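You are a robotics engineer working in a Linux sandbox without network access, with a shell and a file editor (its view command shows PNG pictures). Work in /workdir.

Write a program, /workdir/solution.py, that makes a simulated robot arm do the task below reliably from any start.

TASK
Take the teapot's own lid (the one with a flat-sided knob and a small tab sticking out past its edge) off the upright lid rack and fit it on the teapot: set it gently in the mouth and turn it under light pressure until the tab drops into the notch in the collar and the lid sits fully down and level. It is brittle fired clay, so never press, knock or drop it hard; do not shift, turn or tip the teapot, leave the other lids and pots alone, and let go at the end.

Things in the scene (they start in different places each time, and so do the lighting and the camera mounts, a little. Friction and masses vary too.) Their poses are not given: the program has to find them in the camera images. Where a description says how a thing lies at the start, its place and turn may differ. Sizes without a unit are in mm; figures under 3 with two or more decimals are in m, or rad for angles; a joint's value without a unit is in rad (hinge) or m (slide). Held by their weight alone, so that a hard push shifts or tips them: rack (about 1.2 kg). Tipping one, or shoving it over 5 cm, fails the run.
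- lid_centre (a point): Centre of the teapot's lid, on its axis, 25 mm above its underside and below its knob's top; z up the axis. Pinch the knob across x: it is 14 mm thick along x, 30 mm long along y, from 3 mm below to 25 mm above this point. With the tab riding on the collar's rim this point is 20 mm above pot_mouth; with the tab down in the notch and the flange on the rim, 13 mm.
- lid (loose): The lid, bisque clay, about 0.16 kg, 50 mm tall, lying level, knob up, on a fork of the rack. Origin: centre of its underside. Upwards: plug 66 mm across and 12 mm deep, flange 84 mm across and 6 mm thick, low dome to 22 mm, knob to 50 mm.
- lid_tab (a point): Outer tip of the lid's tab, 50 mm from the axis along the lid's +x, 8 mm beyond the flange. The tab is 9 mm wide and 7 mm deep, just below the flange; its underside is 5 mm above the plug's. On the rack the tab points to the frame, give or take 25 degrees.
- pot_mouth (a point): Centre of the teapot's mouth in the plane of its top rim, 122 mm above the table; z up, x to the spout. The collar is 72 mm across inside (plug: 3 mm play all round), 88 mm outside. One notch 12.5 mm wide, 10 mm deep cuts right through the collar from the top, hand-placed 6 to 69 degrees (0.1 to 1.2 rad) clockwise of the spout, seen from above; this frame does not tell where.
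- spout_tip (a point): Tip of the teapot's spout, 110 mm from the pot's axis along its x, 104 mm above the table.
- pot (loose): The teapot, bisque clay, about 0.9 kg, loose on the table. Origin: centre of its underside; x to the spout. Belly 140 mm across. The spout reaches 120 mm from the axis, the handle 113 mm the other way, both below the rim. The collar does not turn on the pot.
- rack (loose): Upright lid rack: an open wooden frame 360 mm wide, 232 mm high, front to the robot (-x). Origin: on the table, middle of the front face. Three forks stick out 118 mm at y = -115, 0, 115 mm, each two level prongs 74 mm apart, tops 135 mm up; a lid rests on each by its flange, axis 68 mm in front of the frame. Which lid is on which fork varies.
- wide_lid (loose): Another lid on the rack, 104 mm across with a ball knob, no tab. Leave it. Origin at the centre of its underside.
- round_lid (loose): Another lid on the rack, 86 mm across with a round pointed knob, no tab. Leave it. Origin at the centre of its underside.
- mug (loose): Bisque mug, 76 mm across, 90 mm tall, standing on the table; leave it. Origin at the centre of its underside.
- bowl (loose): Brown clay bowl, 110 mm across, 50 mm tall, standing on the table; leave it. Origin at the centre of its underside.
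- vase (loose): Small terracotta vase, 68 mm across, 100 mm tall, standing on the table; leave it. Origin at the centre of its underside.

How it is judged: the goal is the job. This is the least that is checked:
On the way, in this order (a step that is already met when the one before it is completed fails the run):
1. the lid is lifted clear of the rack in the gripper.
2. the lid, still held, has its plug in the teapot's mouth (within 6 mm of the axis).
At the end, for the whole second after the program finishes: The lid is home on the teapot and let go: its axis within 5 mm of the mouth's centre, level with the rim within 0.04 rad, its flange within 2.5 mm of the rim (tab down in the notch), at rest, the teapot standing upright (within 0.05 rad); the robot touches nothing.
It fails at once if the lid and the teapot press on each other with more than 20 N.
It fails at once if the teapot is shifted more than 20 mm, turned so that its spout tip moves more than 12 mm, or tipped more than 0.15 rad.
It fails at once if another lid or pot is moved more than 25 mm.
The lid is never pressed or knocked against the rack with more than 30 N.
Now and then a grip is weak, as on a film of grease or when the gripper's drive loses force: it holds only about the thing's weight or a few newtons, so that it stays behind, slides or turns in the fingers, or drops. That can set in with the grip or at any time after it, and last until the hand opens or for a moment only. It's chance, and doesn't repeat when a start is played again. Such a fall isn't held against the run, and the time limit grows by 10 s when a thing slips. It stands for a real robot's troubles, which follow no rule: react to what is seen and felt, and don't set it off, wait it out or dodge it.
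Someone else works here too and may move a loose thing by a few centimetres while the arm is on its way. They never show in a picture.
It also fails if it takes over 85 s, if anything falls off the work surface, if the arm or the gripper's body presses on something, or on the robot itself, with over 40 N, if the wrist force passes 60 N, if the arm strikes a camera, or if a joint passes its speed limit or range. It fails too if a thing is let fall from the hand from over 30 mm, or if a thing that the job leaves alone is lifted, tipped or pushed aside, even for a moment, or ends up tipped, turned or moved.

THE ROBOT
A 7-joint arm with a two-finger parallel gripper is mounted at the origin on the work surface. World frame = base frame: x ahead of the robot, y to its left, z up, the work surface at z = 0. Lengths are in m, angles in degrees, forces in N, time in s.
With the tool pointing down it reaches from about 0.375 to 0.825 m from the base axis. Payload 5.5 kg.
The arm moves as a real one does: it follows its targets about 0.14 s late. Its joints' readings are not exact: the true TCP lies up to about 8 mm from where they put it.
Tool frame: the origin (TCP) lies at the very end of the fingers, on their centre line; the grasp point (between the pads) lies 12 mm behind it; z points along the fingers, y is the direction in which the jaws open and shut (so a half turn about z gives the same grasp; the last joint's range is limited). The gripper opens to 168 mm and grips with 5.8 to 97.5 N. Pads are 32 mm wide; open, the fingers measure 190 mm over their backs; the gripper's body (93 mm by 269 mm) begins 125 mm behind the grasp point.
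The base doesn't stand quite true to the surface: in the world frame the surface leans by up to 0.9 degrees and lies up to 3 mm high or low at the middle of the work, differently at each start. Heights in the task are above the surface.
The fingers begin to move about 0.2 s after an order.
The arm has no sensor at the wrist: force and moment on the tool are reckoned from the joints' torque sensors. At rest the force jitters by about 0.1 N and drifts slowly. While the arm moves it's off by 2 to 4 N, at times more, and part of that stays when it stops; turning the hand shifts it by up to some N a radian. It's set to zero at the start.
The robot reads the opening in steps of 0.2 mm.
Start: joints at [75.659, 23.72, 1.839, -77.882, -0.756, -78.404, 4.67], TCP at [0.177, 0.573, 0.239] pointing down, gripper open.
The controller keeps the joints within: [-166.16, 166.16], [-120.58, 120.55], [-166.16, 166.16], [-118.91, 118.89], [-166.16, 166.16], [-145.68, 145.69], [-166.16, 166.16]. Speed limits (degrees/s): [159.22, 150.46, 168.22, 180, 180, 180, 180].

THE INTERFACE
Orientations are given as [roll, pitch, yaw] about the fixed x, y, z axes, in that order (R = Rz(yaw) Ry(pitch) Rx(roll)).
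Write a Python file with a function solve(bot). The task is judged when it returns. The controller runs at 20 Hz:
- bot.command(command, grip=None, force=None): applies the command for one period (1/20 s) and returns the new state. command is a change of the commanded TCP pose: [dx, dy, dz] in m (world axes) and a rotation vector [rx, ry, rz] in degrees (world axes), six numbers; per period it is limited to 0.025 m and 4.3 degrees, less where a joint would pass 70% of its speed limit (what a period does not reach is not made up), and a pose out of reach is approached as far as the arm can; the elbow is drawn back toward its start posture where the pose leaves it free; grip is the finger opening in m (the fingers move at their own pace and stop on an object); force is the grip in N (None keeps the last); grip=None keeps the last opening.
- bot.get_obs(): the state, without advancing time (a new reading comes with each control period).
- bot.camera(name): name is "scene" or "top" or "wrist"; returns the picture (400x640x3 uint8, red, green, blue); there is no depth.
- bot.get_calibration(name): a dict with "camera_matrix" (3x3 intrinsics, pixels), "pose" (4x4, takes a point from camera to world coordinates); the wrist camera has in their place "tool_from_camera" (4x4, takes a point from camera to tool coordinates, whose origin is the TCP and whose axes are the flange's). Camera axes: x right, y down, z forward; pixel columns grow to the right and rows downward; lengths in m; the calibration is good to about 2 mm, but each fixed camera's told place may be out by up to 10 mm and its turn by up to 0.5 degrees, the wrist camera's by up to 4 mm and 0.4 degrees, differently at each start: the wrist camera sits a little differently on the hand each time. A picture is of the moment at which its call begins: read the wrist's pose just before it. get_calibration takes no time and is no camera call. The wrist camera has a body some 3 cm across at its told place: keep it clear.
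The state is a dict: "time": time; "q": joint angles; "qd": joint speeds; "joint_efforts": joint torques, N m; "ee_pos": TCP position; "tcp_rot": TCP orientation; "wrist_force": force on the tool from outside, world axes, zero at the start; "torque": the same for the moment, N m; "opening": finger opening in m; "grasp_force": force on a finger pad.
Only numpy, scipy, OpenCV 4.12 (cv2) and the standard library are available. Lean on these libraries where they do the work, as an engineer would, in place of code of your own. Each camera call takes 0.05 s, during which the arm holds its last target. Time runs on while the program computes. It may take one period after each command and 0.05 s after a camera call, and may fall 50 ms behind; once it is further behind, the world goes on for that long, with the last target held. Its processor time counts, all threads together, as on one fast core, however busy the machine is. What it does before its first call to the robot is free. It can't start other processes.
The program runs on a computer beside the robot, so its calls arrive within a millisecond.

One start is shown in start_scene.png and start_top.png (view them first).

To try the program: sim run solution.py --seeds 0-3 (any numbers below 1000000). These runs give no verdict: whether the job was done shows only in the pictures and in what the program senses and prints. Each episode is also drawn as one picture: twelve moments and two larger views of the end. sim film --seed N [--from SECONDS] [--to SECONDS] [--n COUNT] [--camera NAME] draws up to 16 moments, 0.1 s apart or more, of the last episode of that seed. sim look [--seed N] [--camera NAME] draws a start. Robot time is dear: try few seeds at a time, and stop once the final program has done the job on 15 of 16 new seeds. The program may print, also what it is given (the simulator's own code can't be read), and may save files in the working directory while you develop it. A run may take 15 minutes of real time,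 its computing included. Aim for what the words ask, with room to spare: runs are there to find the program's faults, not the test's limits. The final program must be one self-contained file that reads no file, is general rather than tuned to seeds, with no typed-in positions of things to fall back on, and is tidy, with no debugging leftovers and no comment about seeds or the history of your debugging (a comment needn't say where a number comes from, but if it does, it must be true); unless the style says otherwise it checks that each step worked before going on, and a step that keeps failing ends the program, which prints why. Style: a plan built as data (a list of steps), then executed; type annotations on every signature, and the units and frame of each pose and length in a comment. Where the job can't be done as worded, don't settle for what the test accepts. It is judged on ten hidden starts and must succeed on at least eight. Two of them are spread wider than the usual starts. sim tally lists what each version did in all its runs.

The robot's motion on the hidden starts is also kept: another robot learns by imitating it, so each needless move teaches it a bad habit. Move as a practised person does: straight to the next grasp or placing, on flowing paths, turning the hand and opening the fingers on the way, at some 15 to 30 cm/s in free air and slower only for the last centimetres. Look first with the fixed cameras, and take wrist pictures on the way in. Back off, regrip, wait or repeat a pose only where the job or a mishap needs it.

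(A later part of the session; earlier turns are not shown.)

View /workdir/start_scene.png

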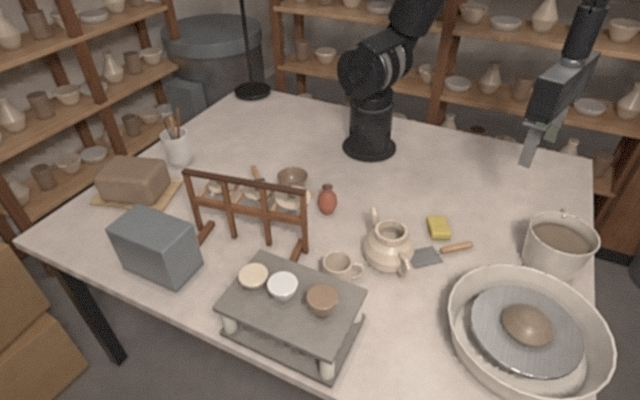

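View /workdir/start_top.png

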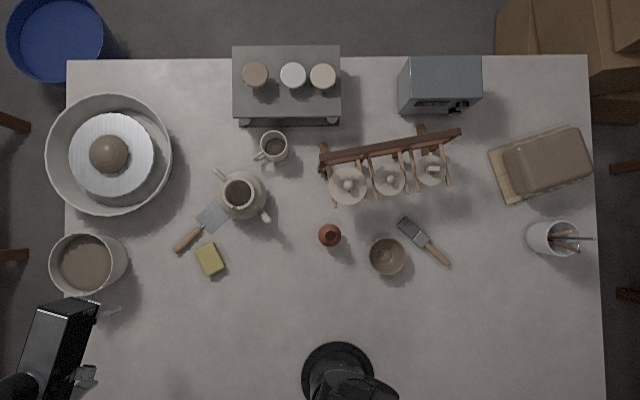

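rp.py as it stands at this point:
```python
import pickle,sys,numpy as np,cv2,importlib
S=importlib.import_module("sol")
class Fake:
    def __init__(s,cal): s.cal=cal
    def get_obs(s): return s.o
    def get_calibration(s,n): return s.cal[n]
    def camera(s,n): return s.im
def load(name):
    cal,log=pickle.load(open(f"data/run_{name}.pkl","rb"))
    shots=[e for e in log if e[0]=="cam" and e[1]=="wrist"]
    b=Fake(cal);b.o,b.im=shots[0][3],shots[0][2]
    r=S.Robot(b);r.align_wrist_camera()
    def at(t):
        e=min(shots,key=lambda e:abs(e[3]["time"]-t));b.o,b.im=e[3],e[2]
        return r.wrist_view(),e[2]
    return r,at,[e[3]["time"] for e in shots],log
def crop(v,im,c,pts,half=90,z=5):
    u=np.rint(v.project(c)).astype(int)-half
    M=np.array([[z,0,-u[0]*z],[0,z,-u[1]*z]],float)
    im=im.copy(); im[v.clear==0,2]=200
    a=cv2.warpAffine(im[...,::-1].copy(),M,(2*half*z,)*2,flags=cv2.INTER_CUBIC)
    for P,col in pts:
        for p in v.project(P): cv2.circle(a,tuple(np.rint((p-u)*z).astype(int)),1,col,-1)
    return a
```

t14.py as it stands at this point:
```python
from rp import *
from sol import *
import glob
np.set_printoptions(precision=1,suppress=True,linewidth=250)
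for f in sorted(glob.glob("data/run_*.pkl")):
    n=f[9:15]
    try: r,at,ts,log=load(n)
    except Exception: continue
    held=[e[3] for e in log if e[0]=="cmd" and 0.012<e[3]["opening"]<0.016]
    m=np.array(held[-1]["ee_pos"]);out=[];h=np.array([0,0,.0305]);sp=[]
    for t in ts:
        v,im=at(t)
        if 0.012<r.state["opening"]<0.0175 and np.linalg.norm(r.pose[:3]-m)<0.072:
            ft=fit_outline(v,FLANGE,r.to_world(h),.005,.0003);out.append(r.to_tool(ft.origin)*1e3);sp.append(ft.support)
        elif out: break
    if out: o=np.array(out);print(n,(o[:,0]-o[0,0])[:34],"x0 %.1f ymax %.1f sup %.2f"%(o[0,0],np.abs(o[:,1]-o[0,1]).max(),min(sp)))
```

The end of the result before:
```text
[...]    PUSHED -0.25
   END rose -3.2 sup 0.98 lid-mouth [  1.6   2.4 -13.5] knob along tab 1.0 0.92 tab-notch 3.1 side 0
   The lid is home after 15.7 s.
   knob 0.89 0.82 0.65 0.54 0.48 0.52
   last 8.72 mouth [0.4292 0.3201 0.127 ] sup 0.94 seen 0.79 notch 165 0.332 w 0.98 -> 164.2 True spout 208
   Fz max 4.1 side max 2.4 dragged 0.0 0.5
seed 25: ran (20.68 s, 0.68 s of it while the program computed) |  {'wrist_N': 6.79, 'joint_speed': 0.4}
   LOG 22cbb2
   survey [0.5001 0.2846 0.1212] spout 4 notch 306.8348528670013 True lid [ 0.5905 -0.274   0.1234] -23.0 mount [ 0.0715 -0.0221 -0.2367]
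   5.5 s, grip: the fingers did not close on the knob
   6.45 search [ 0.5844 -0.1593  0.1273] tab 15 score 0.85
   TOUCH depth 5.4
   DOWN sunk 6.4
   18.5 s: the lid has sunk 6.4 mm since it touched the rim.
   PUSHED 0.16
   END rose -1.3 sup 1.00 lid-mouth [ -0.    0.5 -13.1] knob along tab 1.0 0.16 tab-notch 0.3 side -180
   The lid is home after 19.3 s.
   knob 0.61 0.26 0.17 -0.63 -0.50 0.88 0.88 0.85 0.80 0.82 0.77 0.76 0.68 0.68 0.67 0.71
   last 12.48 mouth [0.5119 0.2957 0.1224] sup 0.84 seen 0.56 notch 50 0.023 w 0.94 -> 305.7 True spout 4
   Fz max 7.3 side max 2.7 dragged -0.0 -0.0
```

```bash
cd /workdir && awk '/^seed 25: /,/search/' out.txt | grep -v "mouth \["| cut -c1-130; cat > t15.py <<'E'
import pickle,sys,numpy as np,cv2
from sol import *
n=sys.argv[1]
cal,log=pickle.load(open(f"data/run_{n}.pkl","rb"))
im=[e for e in log if e[0]=="cam" and e[1]=="top"][0][2]
view=View(tones(im),np.array(cal["top"]["camera_matrix"]),np.array(cal["top"]["pose"]),np.ones((400,640),np.uint8))
middle,rack_yaw,sc=find_rack(view);print(middle,np.degrees(rack_yaw),sc)
for fork in (-1,0,1):
    guess = middle + fork * FORK_PITCH * heading(rack_yaw + np.pi / 2)
    fits = [fit_outline(view, ring(radius, FLANGE_TOP), guess, 0.024, 0.003) for radius in (FLANGE_RADIUS, WIDE_LID_RADIUS)]
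    place = max(fits, key=attrgetter("support")).origin
    _, yaw, score = find_knob(view, place, rack_yaw + np.radians(np.arange(-32.0, 33.0, 4.0)), 0.004)
    print(fork,guess.round(3),place.round(3),[round(f.support,2) for f in fits],round(np.degrees(yaw)),score)
u=view.project(middle).astype(int)
a=cv2.resize(im[u[1]-60:u[1]+40,u[0]-80:u[0]+80,::-1],None,fx=4,fy=4,interpolation=cv2.INTER_CUBIC)
w=[e[2][...,::-1] for e in log if e[0]=="cam" and e[1]=="wrist" and 2.6<e[3]["time"]<4.7][::2][:5]
w=[a]+w
while len(w)%3:w.append(a*0)
cv2.imwrite("pics/v.png",np.vstack([np.hstack(w[i:i+3]) for i in range(0,len(w),3)]))
E
python3 t15.py 22cbb2
```

View /workdir/pics/v.png

```text
seed 25: ran (20.68 s, 0.68 s of it while the program computed)
  peaks (forces smoothed over 0.04 s; joint_speed as a share of its limit): {'wrist_N': 6.79, 'joint_speed': 0.4}
  printed:
    LOG 22cbb2
    survey [0.5001 0.2846 0.1212] spout 4 notch 306.8348528670013 True lid [ 0.5905 -0.274   0.1234] -23.0 mount [ 0.0715 -0.0221 
    3.80 lid [ 0.5982 -0.2721  0.1313] sup 0.96 seen 0.81 tab -24.0 knob 0.61
    4.00 lid [ 0.598  -0.2724  0.1321] sup 0.97 seen 0.83 tab -21.6 knob 0.26
    4.20 lid [ 0.5978 -0.2724  0.133 ] sup 0.92 seen 0.71 tab -14.6 knob 0.17
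    4.40 lid [ 0.5977 -0.2723  0.1335] sup 0.90 seen 0.68 tab -39.6 knob -0.63
    4.60 lid [ 0.5977 -0.272   0.1358] sup 0.92 seen 0.58 tab -66.6 knob -0.50
    5.5 s, grip: the fingers did not close on the knob
    6.45 search [ 0.5844 -0.1593  0.1273] tab 15 score 0.85
[ 0.56202394 -0.13984071  0.123     ] 9.0 0.271100789308548
-1 [ 0.58  -0.253  0.123] [ 0.59  -0.274  0.123] [0.71, 0.52] -23 0.5534794330596924
0 [ 0.562 -0.14   0.123] [ 0.578 -0.159  0.124] [0.68, 0.62] 21 0.362135112285614
1 [ 0.544 -0.026  0.123] [ 0.563 -0.043  0.124] [0.67, 0.72] -23 0.2564784288406372
```

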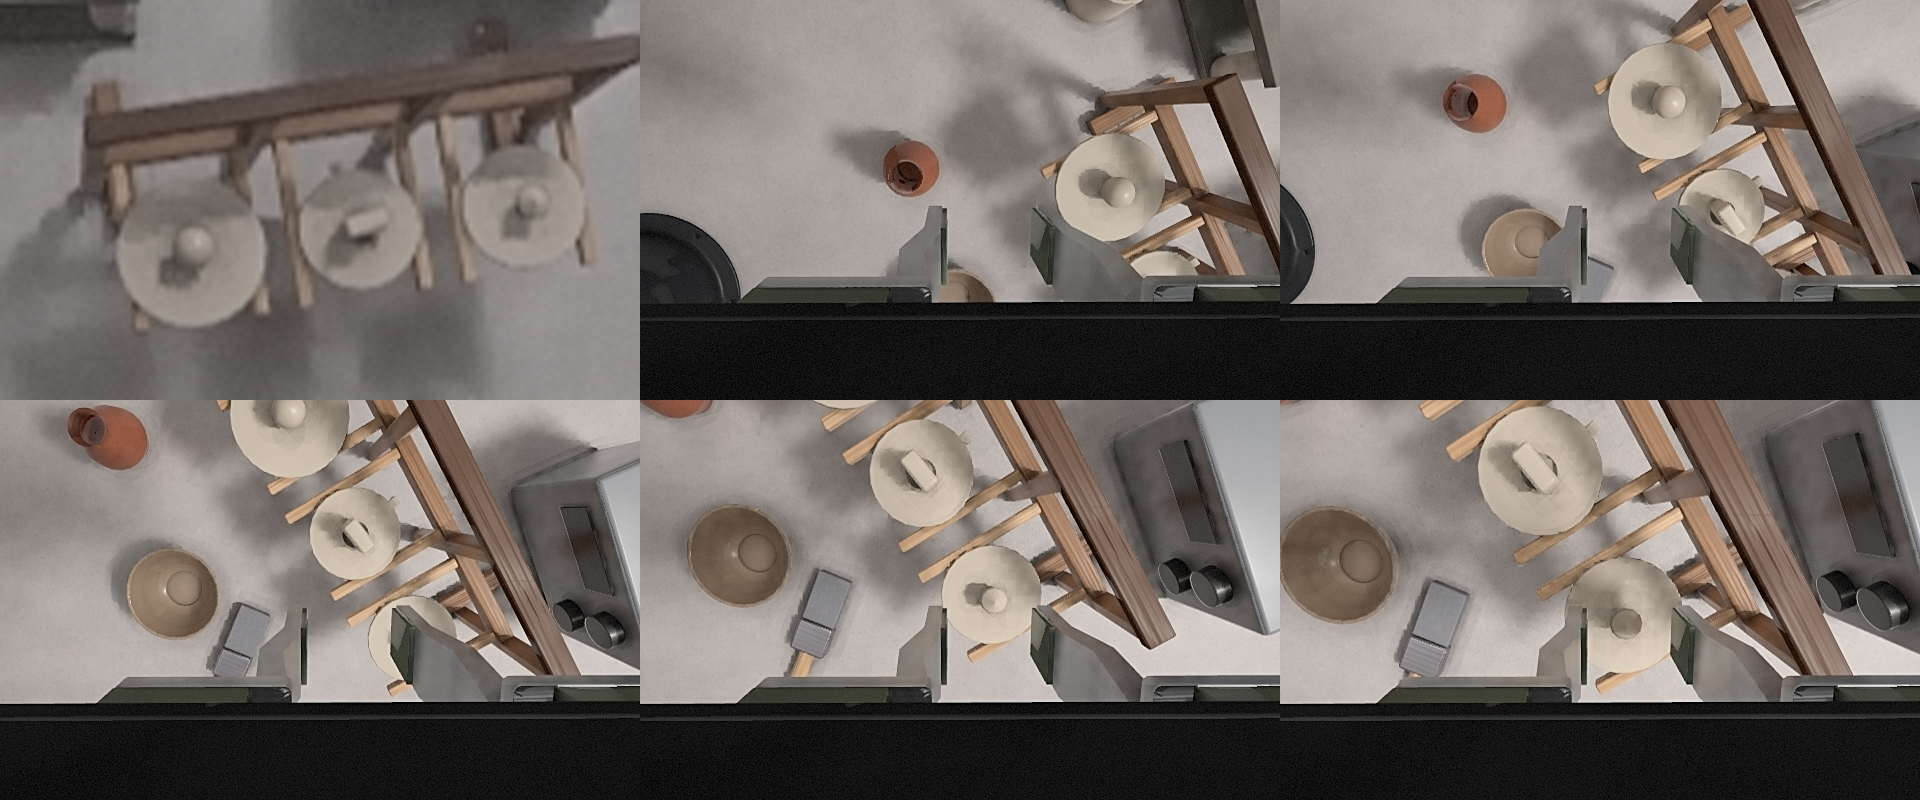

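```bash
cd /workdir && cat t1.py; ls looks | head -3; sim look --help | head -20; time sim look --seed 50 --camera top
```

```text
from part1 import *
import pickle,time
lab=dict(zip(range(2,50),map(int,"1 2 0 1 1 2 1 0 1 2 0 2 1 0 0 2 2 0 1 1 1 2 0 1 2 0 2 2 0 2 1 2 1 0 2 1 0 1 1 0 0 0 2 0 0 1 0 0".split())))
d=pickle.load(open("data/start0.pkl","rb"));K=d["top_cal"]["camera_matrix"];T=d["top_cal"]["pose"]
P=[]
for s in range(2,50):
    im=cv2.imread(f"looks/top_{s}.png"); t=time.process_time()
    v=View(tones(im[...,::-1]),K,T,np.ones((400,640),np.uint8))
    p,ps=find_teapot(v); f=fit_outline(v,mouth_outline(v,p),p,.008,.02); p=f.origin
    spp=spout_profile(v,p);k=spp.argmax();sp=BEARINGS[k];w=(spp[k]-np.roll(spp,-k)[150:210].max())/10; pr=notch_profile(v,p); n=int(np.nanargmax(pr)); 
    r,yaw,rs=find_rack(v)
    find_own_lid(v,r,yaw);sc=np.array(DBG); o=pr.copy(); o[np.abs(wrap(BEARINGS-BEARINGS[n]))<.4]=-1
    print(s,"OK " if sc.argmax()==lab[s] else "BAD",sc.round(2),(np.sort(sc)[2]-np.sort(sc)[1]).round(2),"| sup",round(f.support,2),"spout",round(np.degrees(sp)%360),round(w*1e3,1),"notch cw",round(np.degrees(wrap(sp-BEARINGS[n]))),pr[n].round(3),o.max().round(3),round(time.process_time()-t,2))
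    a=v.plan(im,p,0,(.135,.135),.001); a=cv2.convertScaleAbs(a,alpha=2.0,beta=-90);cv2.putText(a,str(s),(3,15),0,.5,(0,255,0))
    for an,r0,r1,c in((sp,122,134,(0,0,255)),(BEARINGS[n],50,62,(0,255,0))): cv2.line(a,*[(int(135+r*np.sin(an)),int(135+r*np.cos(an))) for r in(r0,r1)],c,2)
    P.append(a)
cv2.imwrite("pics/v0.png",np.vstack([np.hstack(P[i:i+8]) for i in range(0,48,8)]))
top_10.png
top_11.png
top_12.png
usage: sim look [-h] [--seed SEED] [--camera CAMERA]

options:
  -h, --help       show this help message and exit
  --seed SEED
  --camera CAMERA
picture: /workdir/pics/look_49.png

real	0m2.619s
user	0m0.047s
sys	0m0.008s
```

```bash
cd /workdir && for s in $(seq 50 109); do p=$(sim look --seed $s --camera top | awk '{print $2}'); cp $p looks/top_$s.png; done; cat > t16.py <<'E'
from sol import *
import pickle
d=pickle.load(open("data/start0.pkl","rb"));K=np.array(d["top_cal"]["camera_matrix"]);T=np.array(d["top_cal"]["pose"])
D=[];P=[]
for s in range(2,110):
    im=cv2.imread(f"looks/top_{s}.png")
    v=View(tones(im[...,::-1]),K,T,np.ones((400,640),np.uint8))
    middle,ry,sc=find_rack(v);pl=[];row=[];S=[]
    for fork in (-1,0,1):
        guess = middle + fork * FORK_PITCH * heading(ry + np.pi / 2)
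        fits = [fit_outline(v, ring(radius, FLANGE_TOP), guess, 0.024, 0.003) for radius in (FLANGE_RADIUS, WIDE_LID_RADIUS)]
        place = max(fits, key=attrgetter("support")).origin
        _, yaw, score = find_knob(v, place, ry + np.radians(np.arange(-32.0, 33.0, 4.0)), 0.004)
        pl.append((place,[f.support for f in fits],score));S.append(score-0.5*max(fits[1].support-fits[0].support,0))
        row.append(cv2.convertScaleAbs(v.plan(im,place+.03*UP,ry,(.055,.05),.001),alpha=2.0,beta=-110))
    a=np.hstack(row);k=int(np.argmax(S));cv2.putText(a,f"{s}",(3,12),0,.45,(0,255,0));cv2.circle(a,(k*101+90,100),4,(0,0,255),-1)
    D.append((s,ry,pl,k,sc));P.append(a)
pickle.dump(D,open("data/tops.pkl","wb"))
P=P[48:]
cv2.imwrite("pics/v.png",np.vstack([np.hstack([np.pad(p,((0,4),(0,10),(0,0))) for p in P[i:i+6]]) for i in range(0,60,6)]))
print(min(d[4] for d in D))
E
python3 t16.py
```

View /workdir/pics/v.png

```text
0.10258985310792923
```

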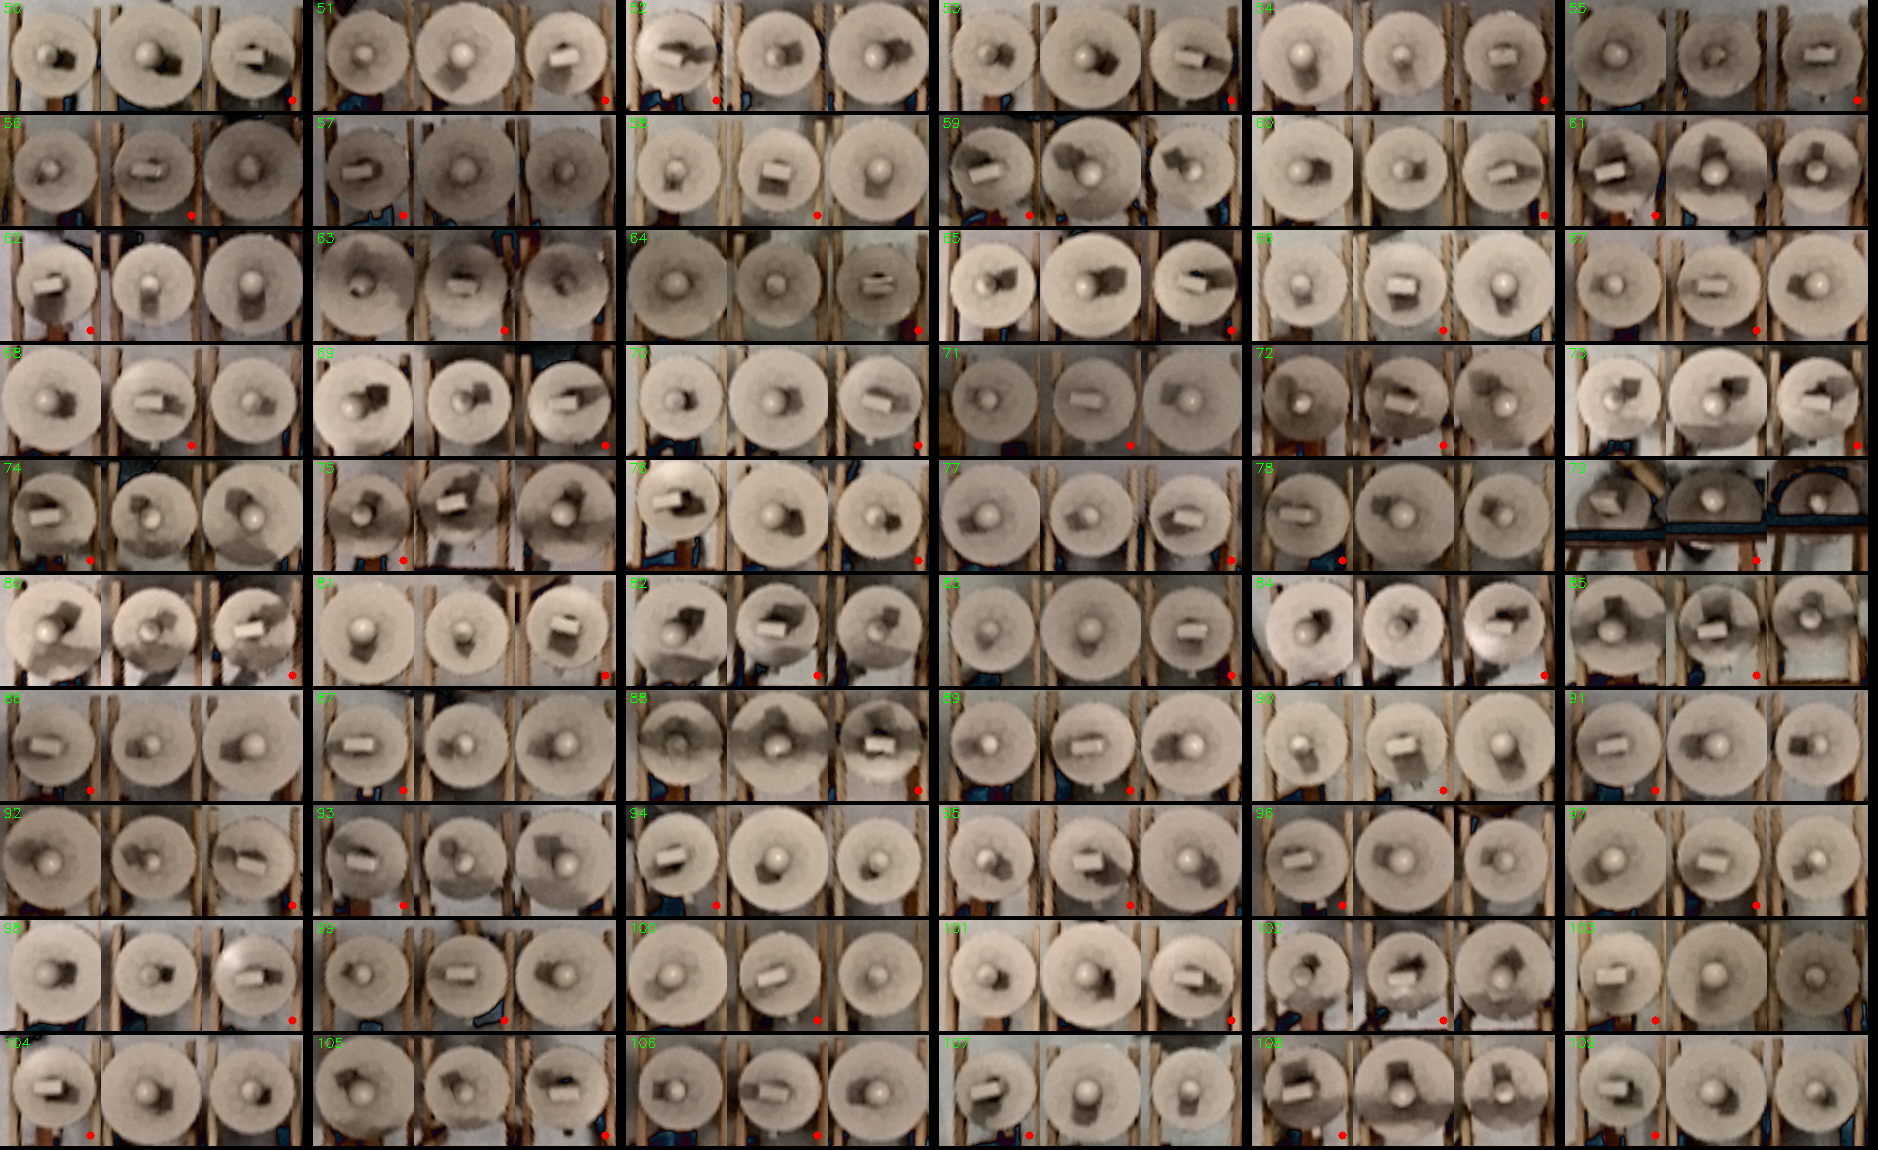

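```bash
cd /workdir && cat > t17.py <<'E'
# dataset: (view, place, rack yaw, is own)
from rp import *
from sol import *
import glob
W=[];TOP=[]
for f in sorted(glob.glob("data/run_*.pkl")):
    n=f[9:15]
    try: r,at,ts,log=load(n); cal=r.bot.cal
    except Exception: continue
    im=[e for e in log if e[0]=="cam" and e[1]=="top"][0][2]
    tv=View(tones(im),np.array(cal["top"]["camera_matrix"]),np.array(cal["top"]["pose"]),np.ones((400,640),np.uint8))
    middle,ry,_=find_rack(tv)
    g=[e[3] for e in log if e[0]=="cmd" and 0.012<e[3]["opening"]<0.015 and e[3]["grasp_force"]>5][0]
    t0=[e[3] for e in log if e[0]=="cmd" and e[3]["grasp_force"]>5][0]["time"]
    own=np.array(g["ee_pos"])-[0,0,.031]
    k=int(round((own-middle)@heading(ry+np.pi/2)/FORK_PITCH))
    TOP.append((n,im,cal["top"],k+1))
    for t in ts[1:]:
        if t>t0: break
        v,im=at(t)
        for fork in(-1,0,1):
            p=own+(fork-k)*FORK_PITCH*heading(ry+np.pi/2)
            if v.sees(p+FLANGE.points).mean()<.45: continue
            fit=fit_outline(v,FLANGE,seek_outline(v,FLANGE,p,.03),.003,.005)
            if fit.support<.6 or fit.seen<.45: continue
            if v.sees(fit.origin+KNOB_TOP*UP+0.016*heading(BEARINGS[::30])).mean()<=.7: continue
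            u=np.rint(v.project(fit.origin+KNOB_TOP*UP)).astype(int);x0,y0=max(u[0]-110,0),max(u[1]-110,0)
            K=v.matrix.copy();K[:2,2]-=[x0,y0]
            W.append((n,t,View(v.image[y0:y0+220,x0:x0+220].copy(),K,v.pose,v.clear[y0:y0+220,x0:x0+220].copy()),fit.origin,ry,fork==k,r.pose[2]-own[2]))
pickle.dump((W,TOP),open("data/knobs.pkl","wb"));print(len(W),sum(w[5] for w in W))
E
python3 t17.py; cat > t18.py <<'E'
from sol import *
import pickle,sys
np.set_printoptions(precision=2,suppress=True,linewidth=200)
def straight(view,lid,yaws,reach,c=0.02,pen=4,wl=.35,blur=0.7):
    step=.001;centre,n=lid+KNOB_TOP*UP,int(reach/step);light=np.ascontiguousarray(view.image[...,0]);found=[]
    for yaw in yaws:
        tone=cv2.GaussianBlur(view.plan(light,centre,yaw,(reach+.024,)*2,step),(0,0),blur);mid=tone.shape[0]//2
        gx,gy=np.gradient(tone)
        a=np.abs(cv2.blur(gx/np.sqrt(gx**2+pen*gy**2+c*c),(25,1)));b=np.abs(cv2.blur(gy/np.sqrt(gy**2+pen*gx**2+c*c),(1,11)))
        def cells(m,row,col): return m[mid+row-n:mid+row+n+1,mid+col-n:mid+col+n+1]
        sc=wl*(cells(a,7,0)+cells(a,-7,0))+(.5-wl)*(cells(b,0,15)+cells(b,0,-15))
        p,s=peak(sc,lid,yaw,step);found.append((p,yaw,s))
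    return max(found,key=itemgetter(2))
if __name__=="__main__":
  W,TOP=pickle.load(open("data/knobs.pkl","rb"))
  own=np.array([w[5] for w in W]);h=np.array([w[6] for w in W])
  Y=np.radians(np.arange(-30,31,5.))
  old=np.array([find_knob(w[2],w[3],w[4]+Y,.003)[2] for w in W])
  def rep(name,s):
    print(name,"own far",np.percentile(s[own&(h>.11)],[0,5,25,50]),"near",np.percentile(s[own&(h<=.11)],[0,5,25,50]),"other",np.percentile(s[~own],[50,95,99,100]))
  rep("old",old)
  for c in(.005,.01,.02):
    for pen in(4,12):
      s=np.array([straight(w[2],w[3],w[4]+Y,.004,c,pen)[2] for w in W]);rep(f"{c} {pen}",s);rep("   +old",s+.3*np.maximum(old,0))
E
python3 t18.py
```

View /workdir/looks/top_79.png

```text
228 152
old own far [0.51 0.64 0.78 0.85] near [-0.37 -0.14  0.37  0.57] other [0.16 0.46 0.54 0.57]
0.005 4 own far [0.78 0.79 0.82 0.86] near [0.68 0.7  0.77 0.82] other [0.58 0.67 0.69 0.72]
   +old own far [0.95 1.   1.06 1.11] near [0.74 0.78 0.88 0.99] other [0.66 0.75 0.78 0.79]
0.005 12 own far [0.69 0.71 0.75 0.79] near [0.6  0.63 0.69 0.74] other [0.48 0.56 0.6  0.62]
   +old own far [0.86 0.91 0.98 1.05] near [0.63 0.7  0.8  0.91] other [0.55 0.65 0.68 0.69]
0.01 4 own far [0.75 0.76 0.79 0.84] near [0.66 0.68 0.75 0.8 ] other [0.54 0.62 0.66 0.68]
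   +old own far [0.93 0.97 1.03 1.09] near [0.72 0.77 0.85 0.97] other [0.6  0.71 0.75 0.75]
0.01 12 own far [0.67 0.69 0.73 0.78] near [0.58 0.61 0.67 0.73] other [0.45 0.52 0.57 0.58]
   +old own far [0.85 0.89 0.96 1.03] near [0.62 0.69 0.78 0.89] other [0.51 0.62 0.65 0.68]
0.02 4 own far [0.64 0.71 0.74 0.81] near [0.6  0.63 0.7  0.77] other [0.47 0.54 0.57 0.58]
   +old own far [0.8  0.91 0.97 1.07] near [0.67 0.72 0.8  0.93] other [0.52 0.65 0.68 0.7 ]
0.02 12 own far [0.61 0.65 0.68 0.74] near [0.55 0.58 0.64 0.69] other [0.4  0.47 0.5  0.51]
   +old own far [0.77 0.84 0.91 0.99] near [0.59 0.66 0.74 0.84] other [0.46 0.57 0.6  0.65]
```

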